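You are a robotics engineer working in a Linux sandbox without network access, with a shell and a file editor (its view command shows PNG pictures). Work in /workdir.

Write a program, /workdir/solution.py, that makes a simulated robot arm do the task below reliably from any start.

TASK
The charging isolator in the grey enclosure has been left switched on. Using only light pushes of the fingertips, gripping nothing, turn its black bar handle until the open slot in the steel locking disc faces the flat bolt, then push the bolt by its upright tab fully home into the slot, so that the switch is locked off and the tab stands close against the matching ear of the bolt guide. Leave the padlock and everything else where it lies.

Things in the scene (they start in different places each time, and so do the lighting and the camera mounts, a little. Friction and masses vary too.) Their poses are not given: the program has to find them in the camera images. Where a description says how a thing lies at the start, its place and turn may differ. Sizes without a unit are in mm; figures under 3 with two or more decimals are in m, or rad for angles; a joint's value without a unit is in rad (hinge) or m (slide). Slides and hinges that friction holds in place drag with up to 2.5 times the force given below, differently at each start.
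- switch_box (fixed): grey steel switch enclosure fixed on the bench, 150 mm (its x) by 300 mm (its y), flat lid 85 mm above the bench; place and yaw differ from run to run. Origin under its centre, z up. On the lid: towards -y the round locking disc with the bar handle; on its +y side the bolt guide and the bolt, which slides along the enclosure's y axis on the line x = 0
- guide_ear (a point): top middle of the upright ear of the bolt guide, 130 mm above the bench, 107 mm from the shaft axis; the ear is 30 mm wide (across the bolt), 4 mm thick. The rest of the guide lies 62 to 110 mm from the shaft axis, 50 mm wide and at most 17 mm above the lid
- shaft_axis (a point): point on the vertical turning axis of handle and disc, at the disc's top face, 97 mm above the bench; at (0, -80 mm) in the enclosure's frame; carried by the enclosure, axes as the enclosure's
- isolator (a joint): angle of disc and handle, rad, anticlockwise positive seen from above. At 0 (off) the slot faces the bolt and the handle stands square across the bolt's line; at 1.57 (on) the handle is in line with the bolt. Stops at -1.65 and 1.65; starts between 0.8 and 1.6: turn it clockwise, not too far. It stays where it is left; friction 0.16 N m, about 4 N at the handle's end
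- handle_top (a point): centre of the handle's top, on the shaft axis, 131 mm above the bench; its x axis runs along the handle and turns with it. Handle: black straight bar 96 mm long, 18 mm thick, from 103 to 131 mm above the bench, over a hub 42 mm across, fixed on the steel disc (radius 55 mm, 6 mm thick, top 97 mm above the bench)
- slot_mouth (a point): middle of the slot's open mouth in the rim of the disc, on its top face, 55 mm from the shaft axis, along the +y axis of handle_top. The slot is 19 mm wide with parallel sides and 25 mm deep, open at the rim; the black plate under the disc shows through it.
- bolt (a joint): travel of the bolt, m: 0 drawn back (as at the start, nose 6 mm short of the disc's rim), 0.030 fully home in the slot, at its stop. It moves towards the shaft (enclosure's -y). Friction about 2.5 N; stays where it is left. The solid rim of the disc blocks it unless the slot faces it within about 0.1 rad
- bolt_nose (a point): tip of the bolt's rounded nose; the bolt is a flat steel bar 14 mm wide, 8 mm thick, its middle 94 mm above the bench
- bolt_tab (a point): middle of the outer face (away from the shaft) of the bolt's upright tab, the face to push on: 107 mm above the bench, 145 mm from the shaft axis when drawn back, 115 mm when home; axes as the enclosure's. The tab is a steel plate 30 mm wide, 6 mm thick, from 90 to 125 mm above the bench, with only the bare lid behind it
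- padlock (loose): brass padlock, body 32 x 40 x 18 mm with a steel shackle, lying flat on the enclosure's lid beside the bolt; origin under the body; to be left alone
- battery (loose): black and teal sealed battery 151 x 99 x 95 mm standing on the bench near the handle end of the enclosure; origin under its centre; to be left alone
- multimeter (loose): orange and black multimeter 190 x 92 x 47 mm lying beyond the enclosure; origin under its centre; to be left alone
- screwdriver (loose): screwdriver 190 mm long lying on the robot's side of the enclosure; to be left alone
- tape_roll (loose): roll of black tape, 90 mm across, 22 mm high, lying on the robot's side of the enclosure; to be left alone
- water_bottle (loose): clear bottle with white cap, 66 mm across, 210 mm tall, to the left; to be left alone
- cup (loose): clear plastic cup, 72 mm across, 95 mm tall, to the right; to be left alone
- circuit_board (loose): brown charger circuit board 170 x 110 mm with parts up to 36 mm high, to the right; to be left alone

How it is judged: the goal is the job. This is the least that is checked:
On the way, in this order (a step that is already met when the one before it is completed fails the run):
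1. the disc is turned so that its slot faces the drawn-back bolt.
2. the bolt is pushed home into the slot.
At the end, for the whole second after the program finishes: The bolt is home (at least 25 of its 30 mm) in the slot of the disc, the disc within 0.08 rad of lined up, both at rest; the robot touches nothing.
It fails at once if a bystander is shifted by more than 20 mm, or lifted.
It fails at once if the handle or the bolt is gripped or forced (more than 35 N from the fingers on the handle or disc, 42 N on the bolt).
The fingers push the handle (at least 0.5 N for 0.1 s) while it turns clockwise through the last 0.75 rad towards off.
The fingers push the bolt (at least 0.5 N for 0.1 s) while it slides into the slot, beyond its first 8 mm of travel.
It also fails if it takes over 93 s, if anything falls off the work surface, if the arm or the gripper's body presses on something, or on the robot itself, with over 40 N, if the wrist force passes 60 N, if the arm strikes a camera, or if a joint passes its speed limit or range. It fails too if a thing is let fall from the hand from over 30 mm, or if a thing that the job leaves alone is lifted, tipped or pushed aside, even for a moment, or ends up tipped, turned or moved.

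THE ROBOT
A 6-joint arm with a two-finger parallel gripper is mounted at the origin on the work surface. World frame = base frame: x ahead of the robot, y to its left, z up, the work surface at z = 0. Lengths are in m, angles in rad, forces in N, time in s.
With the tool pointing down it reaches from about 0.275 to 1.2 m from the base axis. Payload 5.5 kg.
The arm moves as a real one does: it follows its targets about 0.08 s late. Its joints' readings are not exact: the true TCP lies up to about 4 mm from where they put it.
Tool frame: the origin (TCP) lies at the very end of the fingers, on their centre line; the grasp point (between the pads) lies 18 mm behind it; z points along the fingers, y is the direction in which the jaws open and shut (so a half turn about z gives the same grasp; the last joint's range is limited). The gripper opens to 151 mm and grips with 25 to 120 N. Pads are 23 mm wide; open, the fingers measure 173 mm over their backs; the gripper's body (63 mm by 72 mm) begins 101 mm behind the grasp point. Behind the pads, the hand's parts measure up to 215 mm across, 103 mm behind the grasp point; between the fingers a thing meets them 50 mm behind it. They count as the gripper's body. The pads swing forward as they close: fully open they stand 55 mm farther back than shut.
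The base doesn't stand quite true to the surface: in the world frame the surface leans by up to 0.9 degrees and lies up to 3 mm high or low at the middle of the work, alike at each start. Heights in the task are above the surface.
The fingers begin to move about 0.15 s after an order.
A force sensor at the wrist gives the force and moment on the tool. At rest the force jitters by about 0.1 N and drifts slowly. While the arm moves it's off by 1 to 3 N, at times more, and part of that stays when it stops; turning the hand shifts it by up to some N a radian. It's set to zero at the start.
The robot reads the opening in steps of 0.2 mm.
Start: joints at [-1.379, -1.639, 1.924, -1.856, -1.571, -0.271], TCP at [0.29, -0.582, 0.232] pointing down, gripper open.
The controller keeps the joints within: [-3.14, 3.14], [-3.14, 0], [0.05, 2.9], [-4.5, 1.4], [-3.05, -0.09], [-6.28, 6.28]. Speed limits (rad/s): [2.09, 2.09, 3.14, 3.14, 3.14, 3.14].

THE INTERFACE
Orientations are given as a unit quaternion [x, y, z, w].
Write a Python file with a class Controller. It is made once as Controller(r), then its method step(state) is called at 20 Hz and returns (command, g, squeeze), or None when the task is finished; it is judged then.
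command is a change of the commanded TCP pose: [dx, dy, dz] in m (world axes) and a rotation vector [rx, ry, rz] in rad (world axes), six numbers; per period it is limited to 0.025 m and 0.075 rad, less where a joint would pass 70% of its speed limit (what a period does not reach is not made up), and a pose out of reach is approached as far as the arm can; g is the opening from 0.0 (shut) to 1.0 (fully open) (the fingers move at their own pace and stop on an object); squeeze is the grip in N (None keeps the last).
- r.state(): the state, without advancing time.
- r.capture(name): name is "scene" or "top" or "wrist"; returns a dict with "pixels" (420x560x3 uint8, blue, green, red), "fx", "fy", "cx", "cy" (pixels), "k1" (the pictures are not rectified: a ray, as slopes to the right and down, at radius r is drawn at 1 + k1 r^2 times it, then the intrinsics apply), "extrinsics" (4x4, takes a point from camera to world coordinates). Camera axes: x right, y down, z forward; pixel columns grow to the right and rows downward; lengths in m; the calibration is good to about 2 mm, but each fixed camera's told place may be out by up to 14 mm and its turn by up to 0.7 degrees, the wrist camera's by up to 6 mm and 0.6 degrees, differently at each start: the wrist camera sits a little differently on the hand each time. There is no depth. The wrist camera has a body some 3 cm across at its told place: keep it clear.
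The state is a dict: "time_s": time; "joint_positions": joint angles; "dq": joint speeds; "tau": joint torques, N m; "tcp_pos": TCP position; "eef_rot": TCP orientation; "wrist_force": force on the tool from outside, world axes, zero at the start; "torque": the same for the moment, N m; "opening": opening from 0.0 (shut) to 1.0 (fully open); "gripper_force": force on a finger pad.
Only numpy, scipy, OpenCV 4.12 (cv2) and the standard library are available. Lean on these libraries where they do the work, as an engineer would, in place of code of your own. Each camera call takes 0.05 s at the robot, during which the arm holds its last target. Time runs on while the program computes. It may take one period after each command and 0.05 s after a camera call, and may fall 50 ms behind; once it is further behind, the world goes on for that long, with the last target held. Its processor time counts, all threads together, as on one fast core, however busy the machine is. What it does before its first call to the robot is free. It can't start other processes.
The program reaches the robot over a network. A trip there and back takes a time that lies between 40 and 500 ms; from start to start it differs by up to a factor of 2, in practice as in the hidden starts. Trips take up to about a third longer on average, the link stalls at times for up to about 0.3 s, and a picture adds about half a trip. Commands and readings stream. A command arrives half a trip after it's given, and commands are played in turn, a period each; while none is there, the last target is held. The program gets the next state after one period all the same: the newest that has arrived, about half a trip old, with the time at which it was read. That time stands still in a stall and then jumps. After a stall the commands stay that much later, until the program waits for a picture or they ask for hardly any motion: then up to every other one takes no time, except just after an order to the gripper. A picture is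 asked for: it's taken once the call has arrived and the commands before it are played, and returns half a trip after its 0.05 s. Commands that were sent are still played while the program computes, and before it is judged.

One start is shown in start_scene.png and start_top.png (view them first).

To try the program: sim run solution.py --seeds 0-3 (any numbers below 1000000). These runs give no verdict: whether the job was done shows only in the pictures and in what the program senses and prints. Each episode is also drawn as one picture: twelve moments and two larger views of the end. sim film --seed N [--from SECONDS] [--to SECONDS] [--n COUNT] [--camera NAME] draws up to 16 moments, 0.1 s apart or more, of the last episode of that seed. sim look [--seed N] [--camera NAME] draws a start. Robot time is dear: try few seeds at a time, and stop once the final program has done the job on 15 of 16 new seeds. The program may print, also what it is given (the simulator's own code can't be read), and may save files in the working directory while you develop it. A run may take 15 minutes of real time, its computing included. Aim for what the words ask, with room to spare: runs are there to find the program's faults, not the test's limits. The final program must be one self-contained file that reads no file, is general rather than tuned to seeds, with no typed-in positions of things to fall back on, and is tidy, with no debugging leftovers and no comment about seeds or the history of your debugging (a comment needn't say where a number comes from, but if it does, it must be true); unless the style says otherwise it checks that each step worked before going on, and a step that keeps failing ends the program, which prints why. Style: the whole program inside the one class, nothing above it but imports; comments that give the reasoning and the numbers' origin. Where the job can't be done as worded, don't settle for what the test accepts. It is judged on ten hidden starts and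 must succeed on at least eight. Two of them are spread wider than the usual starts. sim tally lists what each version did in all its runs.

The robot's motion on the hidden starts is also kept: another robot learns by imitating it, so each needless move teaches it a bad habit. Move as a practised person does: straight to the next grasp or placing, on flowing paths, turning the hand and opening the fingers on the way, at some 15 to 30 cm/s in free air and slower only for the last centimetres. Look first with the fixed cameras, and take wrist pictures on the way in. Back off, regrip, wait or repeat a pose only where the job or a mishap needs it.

View /workdir/start_scene.png

View /workdir/start_top.png

```bash
cd /workdir; ls -la; sim --help; sim run --help; sim look --help; sim film --help; nproc; python3 -c "import cv2,scipy,numpy;print(cv2.__version__,scipy.__version__,numpy.__version__)"; python3 -c "import matplotlib"
```

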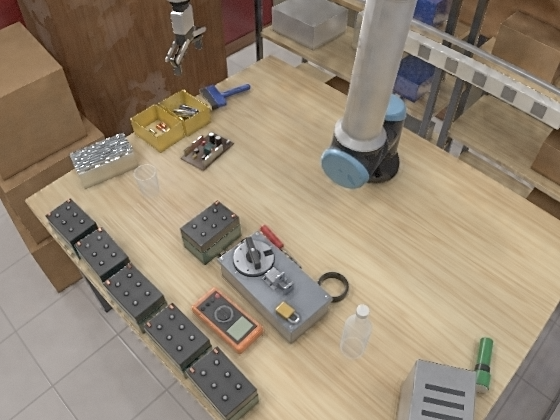

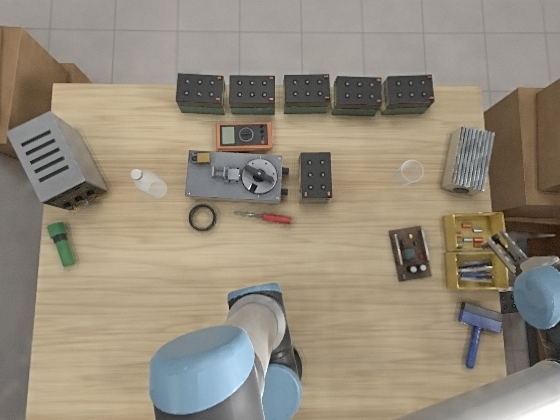

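```text
total 672
drwxr-xr-x  3 agent agent   4096 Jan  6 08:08 .
drwxr-xr-x 23 root  root    4096 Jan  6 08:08 ..
drwxr-xr-x  2 agent agent   4096 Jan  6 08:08 pics
-rw-r--r--  1 agent agent 357169 Jan  1  1970 start_scene.png
-rw-r--r--  1 agent agent 313932 Jan  1  1970 start_top.png
usage: sim [-h] {run,look,film,tally} ...

positional arguments:
  {run,look,film,tally}

options:
  -h, --help            show this help message and exit
usage: sim run [-h] [--seeds SEEDS] [--film] program

positional arguments:
  program

options:
  -h, --help     show this help message and exit
  --seeds SEEDS
  --film
usage: sim look [-h] [--seed SEED] [--camera CAMERA]

options:
  -h, --help       show this help message and exit
  --seed SEED
  --camera CAMERA
usage: sim film [-h] [--seed SEED] [--from START] [--to STOP] [--n N]
                [--camera CAMERA]

options:
  -h, --help       show this help message and exit
  --seed SEED
  --from START
  --to STOP
  --n N
  --camera CAMERA
4
4.12.0 1.16.1 2.3.5
Traceback (most recent call last):
  File "<string>", line 1, in <module>
    import matplotlib
ModuleNotFoundError: No module named 'matplotlib'
```

```bash
cd /workdir; sim look --seed 1; sim look --seed 2 --camera top; sim look --seed 2 --camera wrist; ls pics
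cat > probe.py <<'E'
import numpy as np, pickle, time
class Controller:
    def __init__(s,r):
        s.r=r; s.n=0
        st=r.state(); print(st)
        d={}
        for c in ['top','scene','wrist']:
            d[c]=r.capture(c); print(c,{k:v for k,v in d[c].items() if k!='pixels'}, r.state()['time_s'])
        d['st']=st
        pickle.dump(d,open('data/start_%d.pkl'%int(time.time()*1000),'wb'))
    def step(s,st):
        s.n+=1; print(st['time_s'])
        if s.n>3: return None
        return np.zeros(6),1.0,None
E
mkdir -p data; sim run probe.py --seeds 0-0; ls data pics
```

```text
picture: /workdir/pics/look_1.png
picture: /workdir/pics/look_2.png
picture: /workdir/pics/look_3.png
look_1.png
look_2.png
look_3.png
seed 0: ran (3.03 s)
  peaks (forces smoothed over 0.04 s; joint_speed as a share of its limit): {'wrist_N': 0.04, 'joint_speed': 0.0}
  printed:
    {'time_s': 0.0, 'joint_positions': array([-1.37901526, -1.6387084 ,  1.92422941, -1.8562941 , -1.57080042,
           -0.27104023]), 'dq': array([ 8.81224106e-04, -3.43079222e-04, -1.11804743e-03, -9.05134896e-04,
           -4.50417882e-04, -8.55337770e-08]), 'tau': array([-5.19054797e-01, -4.01917660e+01, -4.72938108e+01, -4.54950273e+00,
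           -2.95606090e-02,  1.97057716e-03]), 'tcp_pos': array([ 0.29018125, -0.58162833,  0.23199579]), 'eef_rot': array([ 8.50433528e-01, -5.26082517e-01, -9.38217230e-06, -7.14228076e-06]), 'wrist_force': array([0., 0., 0.]), 'torque': array([-2.81595357e-05, -3.96213664e-04,  2.39673766e-04]), 'gripper_force': 0.0, 'opening': 0.9994694960212204}
    top {'fx': 376.00687282057646, 'fy': 376.00687282057646, 'cx': 276.53074376524256, 'cy': 212.68934531830038, 'k1': 0.018480061955871825, 'extrinsics': array([[-0.01299898, -0.99062198,  0.13601143,  0.32170434],
           [-0.99989314,  0.01378783,  0.0048594 , -0.02041316],
           [-0.00668913, -0.13593373, -0.99069535,  1.23192216],
           [ 0.        ,  0.        ,  0.        ,  1.        ]])} 0.3333
    scene {'fx': 481.26236820037553, 'fy': 481.26236820037553, 'cx': 283.220241351871, 'cy': 215.76091190106632, 'k1': -0.16702707350570817, 'extrinsics': array([[-0.72290594,  0.55105568, -0.41682687,  1.03366568],
           [ 0.69078873,  0.58930209, -0.41896775,  0.59168459],
           [ 0.01476238, -0.59081358, -0.80667303,  1.22341957],
           [ 0.        ,  0.        ,  0.        ,  1.        ]])} 0.8167
    wrist {'fx': 296.1564553641067, 'fy': 296.1564553641067, 'cx': 283.10971073050416, 'cy': 209.85298983439984, 'k1': -0.001925702074460876, 'extrinsics': array([[-8.94345158e-01, -4.23161586e-01, -1.45193014e-01,
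             3.37071787e-01],
           [-4.47377624e-01,  8.45920420e-01,  2.90296237e-01,
            -6.56357002e-01],
           [-2.04805896e-05,  3.24581140e-01, -9.45857856e-01,
             4.54739759e-01],
           [ 0.00000000e+00,  0.00000000e+00,  0.00000000e+00,
             1.00000000e+00]])} 1.275
    1.275
    1.325
    1.3417
    1.3833
seed 0 drawn, picture: /workdir/pics/film_1_0.png
1 run
data:
start_1799222935943.pkl

pics:
film_1_0.png
look_1.png
look_2.png
look_3.png
```

View /workdir/pics/look_1.png

View /workdir/pics/look_2.png

View /workdir/pics/look_3.png

View /workdir/pics/film_1_0.png

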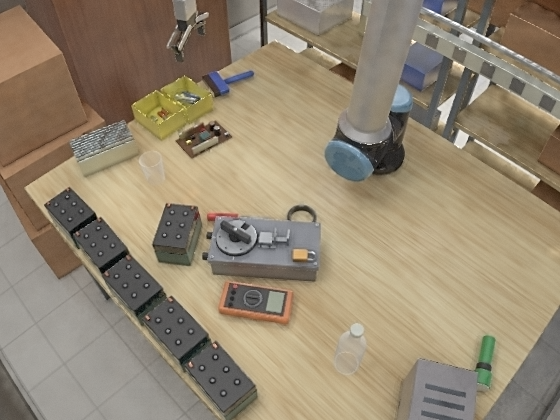

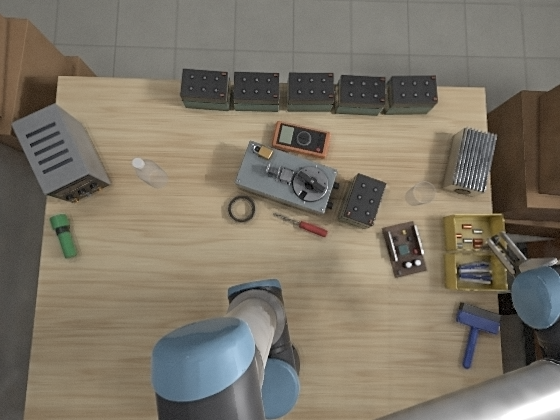

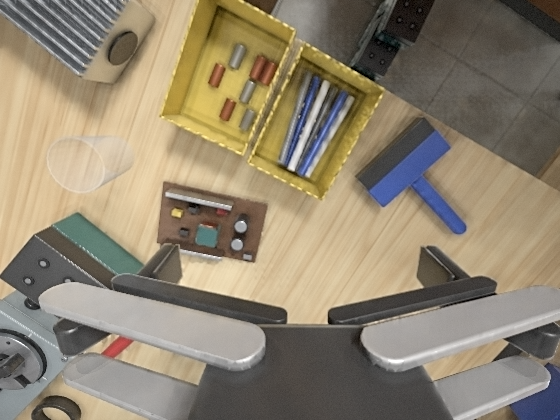

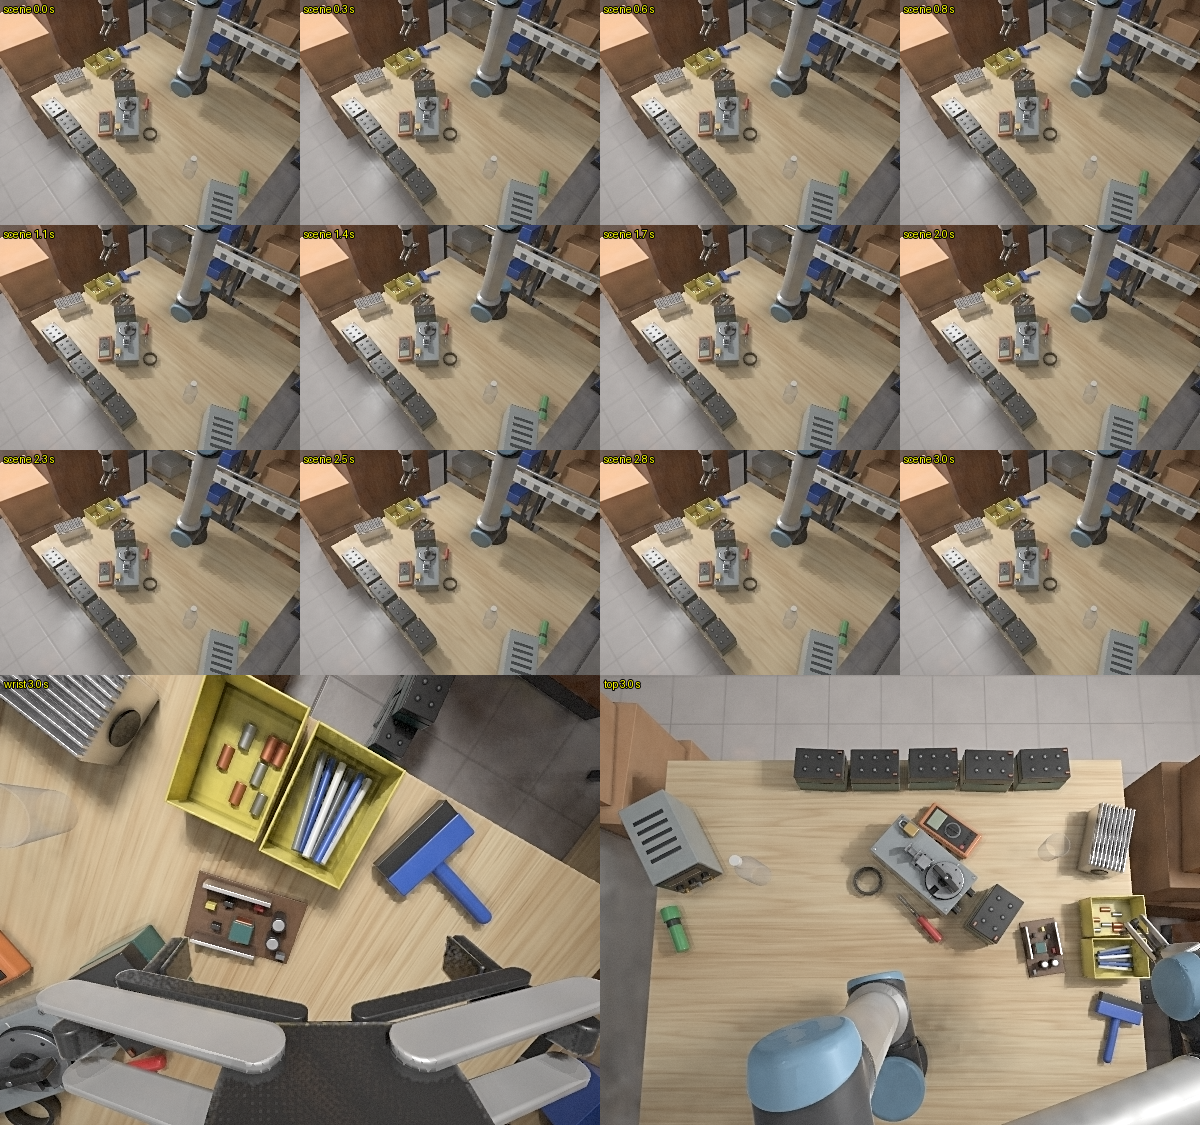

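```bash
cd /workdir; cat > t.py <<'E'
import pickle,glob,cv2,numpy as np
from scipy.spatial.transform import Rotation as R
d=pickle.load(open(glob.glob('data/start*')[0],'rb'))
st=d['st'];T=np.eye(4);T[:3,:3]=R.from_quat(st['eef_rot']).as_matrix();T[:3,3]=st['tcp_pos']
np.set_printoptions(precision=4,suppress=True)
print(T);print(np.linalg.inv(T)@d['wrist']['extrinsics'])
a=cv2.resize(d['top']['pixels'][110:260,230:390],None,fx=5,fy=5,interpolation=cv2.INTER_CUBIC)
b=cv2.resize(d['scene']['pixels'][130:280,160:320],None,fx=5,fy=5,interpolation=cv2.INTER_CUBIC)
cv2.imwrite('v.png',np.hstack([a,b]))
E
python3 t.py; for s in 3 4 5 6 7 8 9 10 11 12 13 14; do sim look --seed $s --camera top; done
```

View /workdir/v.png

```text
[[ 0.4465 -0.8948 -0.      0.2902]
 [-0.8948 -0.4465  0.     -0.5816]
 [-0.     -0.     -1.      0.232 ]
 [ 0.      0.      0.      1.    ]]
[[ 0.001  -0.9459 -0.3246  0.0878]
 [ 1.      0.001   0.0003 -0.0086]
 [ 0.     -0.3246  0.9459 -0.2227]
 [ 0.      0.      0.      1.    ]]
picture: /workdir/pics/look_4.png
picture: /workdir/pics/look_5.png
picture: /workdir/pics/look_6.png
picture: /workdir/pics/look_7.png
picture: /workdir/pics/look_8.png
picture: /workdir/pics/look_9.png
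picture: /workdir/pics/look_10.png
picture: /workdir/pics/look_11.png
picture: /workdir/pics/look_12.png
picture: /workdir/pics/look_13.png
picture: /workdir/pics/look_14.png
picture: /workdir/pics/look_15.png
```

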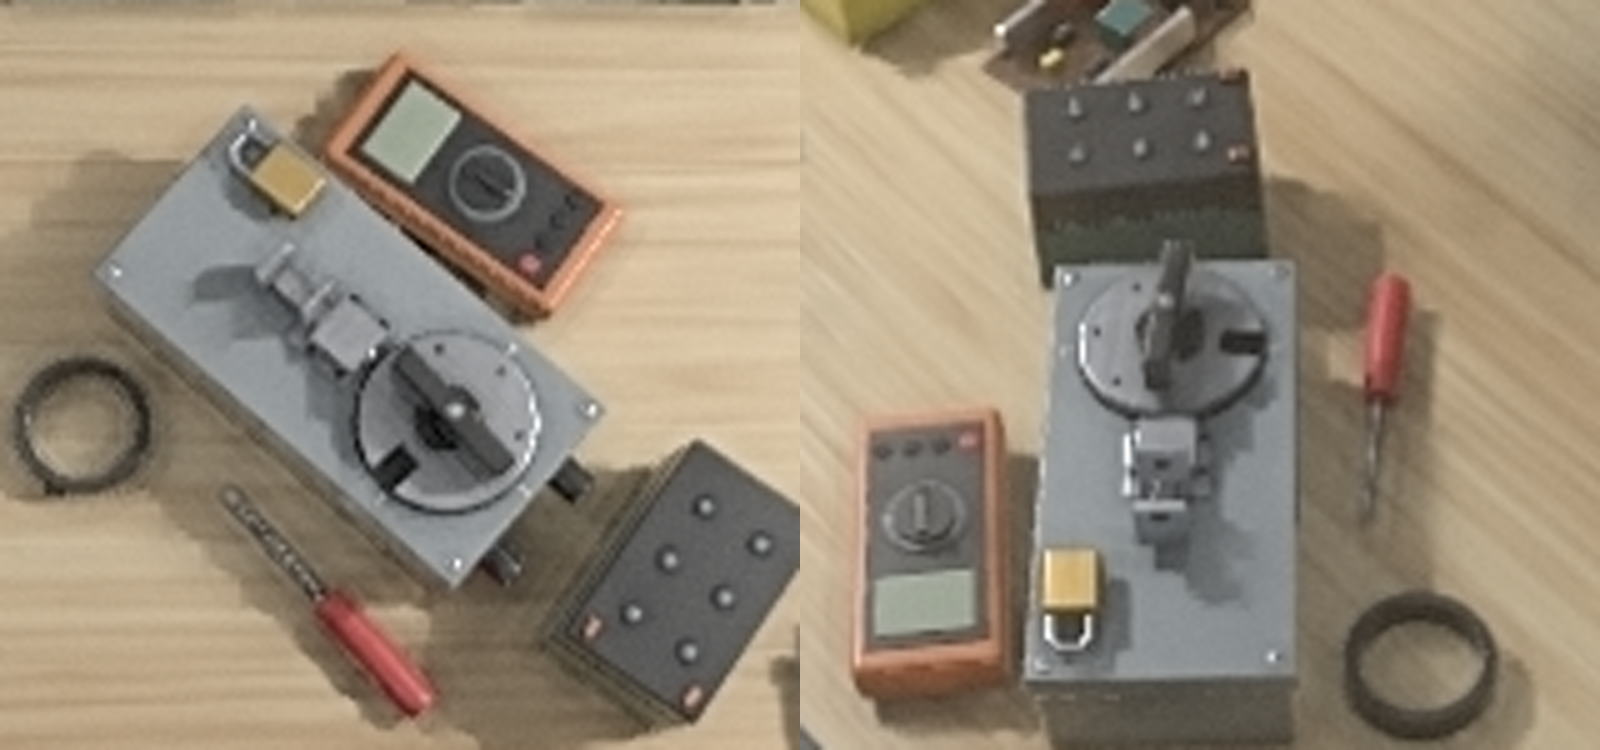

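```bash
cd /workdir; cat > t.py <<'E'
import cv2,numpy as np
ims=[cv2.resize(cv2.imread(f'pics/look_{i}.png')[80:280,150:410],None,fx=1.6,fy=1.6,interpolation=cv2.INTER_CUBIC) for i in range(4,16)]
cv2.imwrite('v.png',np.vstack([np.hstack(ims[i:i+4]) for i in (0,4,8)]))
E
python3 t.py
```

View /workdir/v.png

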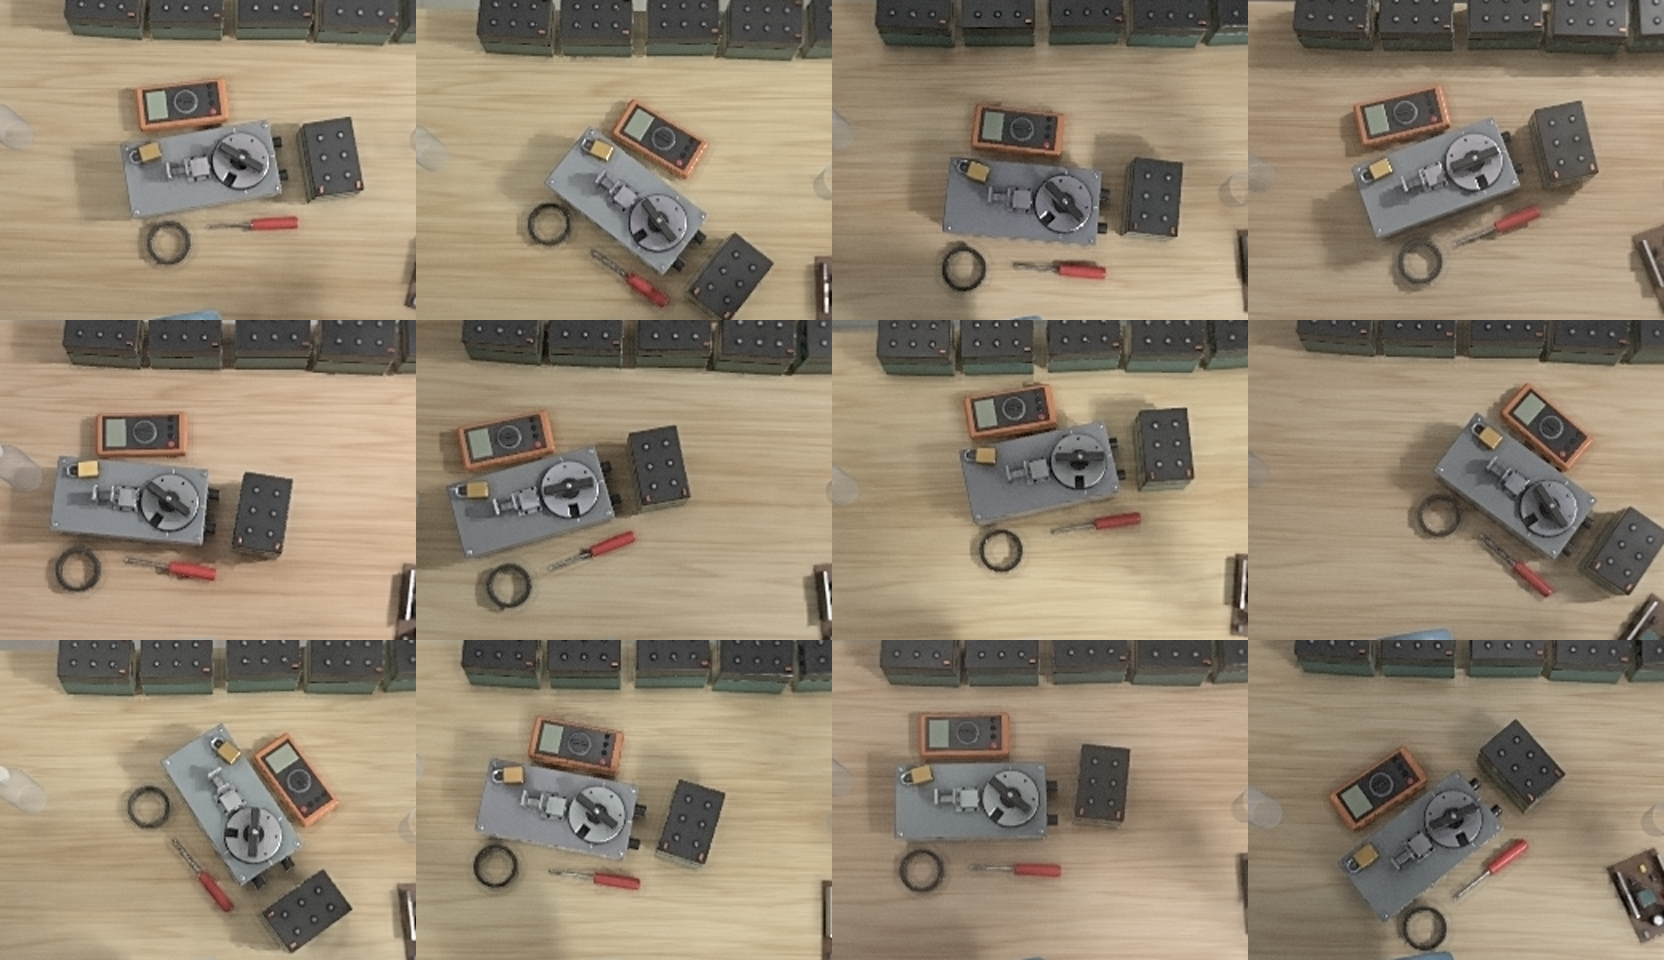

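```bash
cd /workdir; cat > coarse.py <<'E'
import numpy as np, cv2
def project(cam,P):
    E=cam['extrinsics']; q=(P-E[:3,3])@E[:3,:3]
    s=q[...,:2]/q[...,2:]
    s=s*(1+cam['k1']*(s**2).sum(-1,keepdims=True))
    return s*[cam['fx'],cam['fy']]+[cam['cx'],cam['cy']]
def feats(px):
    f=px.astype(np.float32); s=f.sum(-1)
    grey=np.clip(1+((f[...,0]-f[...,2])/(s+30)+0.02)/0.05,0,1)
    return grey*np.clip((s/3-60)/40,0,1)
def coarse(cam):
    res=0.005
    xs=np.arange(0.1,1.05,res); ys=np.arange(-0.6,0.6,res)
    X,Y=np.meshgrid(xs,ys)
    uv=project(cam,np.dstack([X,Y,np.full_like(X,0.09)])).astype(np.float32)
    f=cv2.remap(cv2.GaussianBlur(feats(cam['pixels']),(0,0),0.7),uv,None,cv2.INTER_LINEAR)
    n=38; g=np.arange(-n,n+1)*res; U,V=np.meshgrid(g,g)
    out=[]
    for yaw in np.radians(np.arange(-180,180,6)):
        x=U*np.cos(yaw)+V*np.sin(yaw); y=-U*np.sin(yaw)+V*np.cos(yaw)
        lid=(abs(x)<0.075)&(abs(y)<0.15); rim=(abs(x)<0.1)&(abs(y)<0.175)&~lid
        r=np.hypot(x,y+0.08); dark=(r<0.022)|((r>0.055)&(r<0.061))
        t=(lid&~dark)/(lid&~dark).sum()-0.7*rim/rim.sum()-0.3*dark/dark.sum()
        m=cv2.matchTemplate(f,t.astype(np.float32),cv2.TM_CCORR)
        _,v,_,(i,j)=cv2.minMaxLoc(m); out.append((v,xs[i+n],ys[j+n],yaw))
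    return max(out),out
if __name__=='__main__':
    import pickle,glob,time
    d=pickle.load(open(sorted(glob.glob('data/start*'))[0],'rb'))
    print(coarse(d['scene'])[0],coarse(d['top'])[0])
    for i in [2]+list(range(4,16)):
        c=dict(d['top'],pixels=cv2.imread(f'pics/look_{i}.png'));t=time.process_time()
        b,o=coarse(c); alt=max(a for a in o if abs((a[3]-b[3]+np.pi)%(2*np.pi)-np.pi)>1)
        print(i,np.round(b,3),np.round(alt,3),time.process_time()-t)
E
python3 coarse.py
```

```text
(0.5886365175247192, np.float64(0.5650000000000004), np.float64(-0.08499999999999952), np.float64(-0.7330382858376184)) (0.6309133172035217, np.float64(0.5850000000000004), np.float64(-0.08499999999999952), np.float64(-0.7330382858376184))
2 [ 0.612  0.59  -0.045 -0.314] [ 0.496  0.59  -0.045  2.827] 0.06013323000000004
4 [ 0.629  0.565 -0.01   0.209] [ 0.523  0.565 -0.01  -2.932] 0.06029284800000001
5 [ 0.612  0.505 -0.025 -0.628] [ 0.514  0.505 -0.03   2.513] 0.05873487699999991
6 [ 0.622  0.505  0.01  -0.105] [0.503 0.5   0.01  3.037] 0.05027459499999998
7 [0.624 0.55  0.015 0.314] [ 0.544  0.55   0.01  -2.827] 0.06007921400000005
8 [ 0.643  0.545  0.125 -0.105] [0.546 0.545 0.125 3.037] 0.060902577999999985
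9 [0.622 0.54  0.155 0.314] [ 0.523  0.54   0.155 -2.932] 0.060398506000000074
10 [ 0.613  0.6   -0.025  0.209] [ 0.497  0.6   -0.03  -2.932] 0.057492292000000056
11 [ 0.576  0.57  -0.14  -0.628] [ 0.479  0.57  -0.14   2.513] 0.05623737800000006
12 [ 0.604  0.58  -0.07  -1.047] [ 0.53   0.575 -0.07   2.094] 0.05777567600000011
13 [ 0.63   0.57   0.105 -0.209] [0.545 0.565 0.105 2.932] 0.057158199000000076
14 [0.653 0.585 0.11  0.   ] [ 0.521  0.58   0.11  -3.142] 0.057575208000000044
15 [0.565 0.495 0.04  0.733] [ 0.459  0.495  0.04  -2.513] 0.04403481300000012
```

```bash
cd /workdir; (sed '/^if __name__/,$d' coarse.py; cat <<'E'
import pickle,time
from scipy.spatial.transform import Rotation as R
class Controller:
    def __init__(s,r):
        s.r=r; s.g=s.run(); s.shots=[]; s.log=[]
    def step(s,st):
        s.st=st; s.log.append(st)
        c=next(s.g,None)
        return None if c is None else (c,0.0,25)
    def move(s,p,yaw,v=0.25):
        d=np.r_[p-s.p,0,0,yaw-s.yaw]; n=int(max(np.linalg.norm(d[:3])/v*1.5,abs(d[5])*1.5,0.5)*20)
        u=np.linspace(0,1,n+1); u=u*u*(3-2*u)
        for k in np.diff(u): yield d*k
        s.p=p; s.yaw=yaw
    def shot(s):
        for _ in range(5): yield np.zeros(6)
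        c=s.r.capture('wrist'); c['st']=s.r.state(); c['cmd']=(s.p,s.yaw); s.shots.append(c)
    def run(s):
        top=s.r.capture('top'); sc=s.r.capture('scene')
        (v,x,y,psi),_=coarse(top)
        s.p=s.st['tcp_pos'].copy(); m=R.from_quat(s.st['eef_rot']).as_matrix(); s.yaw=np.arctan2(m[1,0],m[0,0])
        W=lambda a,b,z: np.array([x+a*np.cos(psi)-b*np.sin(psi),y+a*np.sin(psi)+b*np.cos(psi),z])
        for a,b,z,w in [(-0.025,-0.04,0.2,-0.3),(-0.025,-0.04,0.155,-0.3),(0.038,-0.06,0.155,-1.57),(0,0.085,0.155,-1.57)]:
            yield from s.move(W(a,b,z),psi+w)
            yield from s.shot()
        pickle.dump(dict(top=top,scene=sc,shots=s.shots,log=s.log,coarse=(x,y,psi)),open('data/probe_%d.pkl'%int(time.time()*1000),'wb'))
E
) > probe.py; sim run probe.py --seeds 0-2
cat > t.py <<'E'
import pickle,glob,cv2,numpy as np
rows=[]
for f in sorted(glob.glob('data/probe*')):
    d=pickle.load(open(f,'rb')); rows.append(np.hstack([s['pixels'] for s in d['shots']]))
    for s in d['shots']: print(s['st']['time_s'],s['st']['tcp_pos']-s['cmd'][0],s['st']['opening'],s['st']['gripper_force'],s['st']['wrist_force'])
cv2.imwrite('v.png',np.vstack(rows))
E
python3 t.py
```

View /workdir/v.png

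```text
seed 0: ran (11.77 s)
  peaks (forces smoothed over 0.04 s; joint_speed as a share of its limit): {'wrist_N': 3.99, 'joint_speed': 0.3}
seed 1: ran (12.88 s)
  peaks (forces smoothed over 0.04 s; joint_speed as a share of its limit): {'wrist_N': 1.88, 'joint_speed': 0.34}
seed 2: ran (11.87 s)
  peaks (forces smoothed over 0.04 s; joint_speed as a share of its limit): {'wrist_N': 3.73, 'joint_speed': 0.31}
seed 0 drawn, picture: /workdir/pics/film_4_0.png
seed 1 drawn, picture: /workdir/pics/film_4_1.png
seed 2 drawn, picture: /workdir/pics/film_4_2.png
3 run
5.0083 [ 1.65347512e-07 -3.07795699e-05  1.63640469e-05] 0.0 0.0 [ 0.28551545 -0.24751451  0.24363903]
6.2083 [-2.23200533e-05 -2.52997731e-05  1.61647702e-05] -0.0 0.0 [-0.02119385  0.03599033  0.26521501]
8.8583 [-3.04643735e-05 -1.58619401e-05 -2.99892143e-05] -0.0 0.0 [ 0.04903035 -0.48014475 -0.11521584]
10.4583 [ 1.05284489e-06 -1.57130122e-05  3.64235083e-05] -0.0 0.0 [ 0.06699744 -0.69111965 -0.38571161]
4.7917 [ 2.43695319e-05 -2.22871961e-05  6.11995104e-06] 0.0 0.0 [-0.28025922 -0.17664093 -0.00069954]
6.15 [ 1.05531520e-05 -1.74129559e-07  1.10228397e-05] -0.0 0.0 [ 0.15298334  0.10583325 -0.22016579]
8.7083 [-1.51996849e-06 -4.07324658e-06 -1.90355096e-05] -0.0 0.0 [ 0.67427665 -0.71252064 -0.0885029 ]
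10.325 [ 1.05499989e-05 -7.88147343e-06  2.18286986e-06] 0.0 0.0 [ 0.29538261 -0.58216739  0.00175079]
5.575 [1.55911093e-06 7.01864709e-06 1.08418033e-06] 0.0 0.0 [0.15858706 1.27471438 0.21766301]
6.9833 [ 1.00775397e-05 -3.59639956e-06  2.60389982e-05] 0.0 0.0 [ 0.65326475  1.26092007 -0.08701973]
9.6833 [8.78491619e-06 2.63747034e-06 1.70199847e-05] -0.0 0.0 [-0.05384222  0.62421462 -0.0855645 ]
11.4 [-1.49213671e-05 -7.87791050e-06 -3.37048961e-09] -0.0 0.0 [0.55291674 0.40449959 0.00858682]
```

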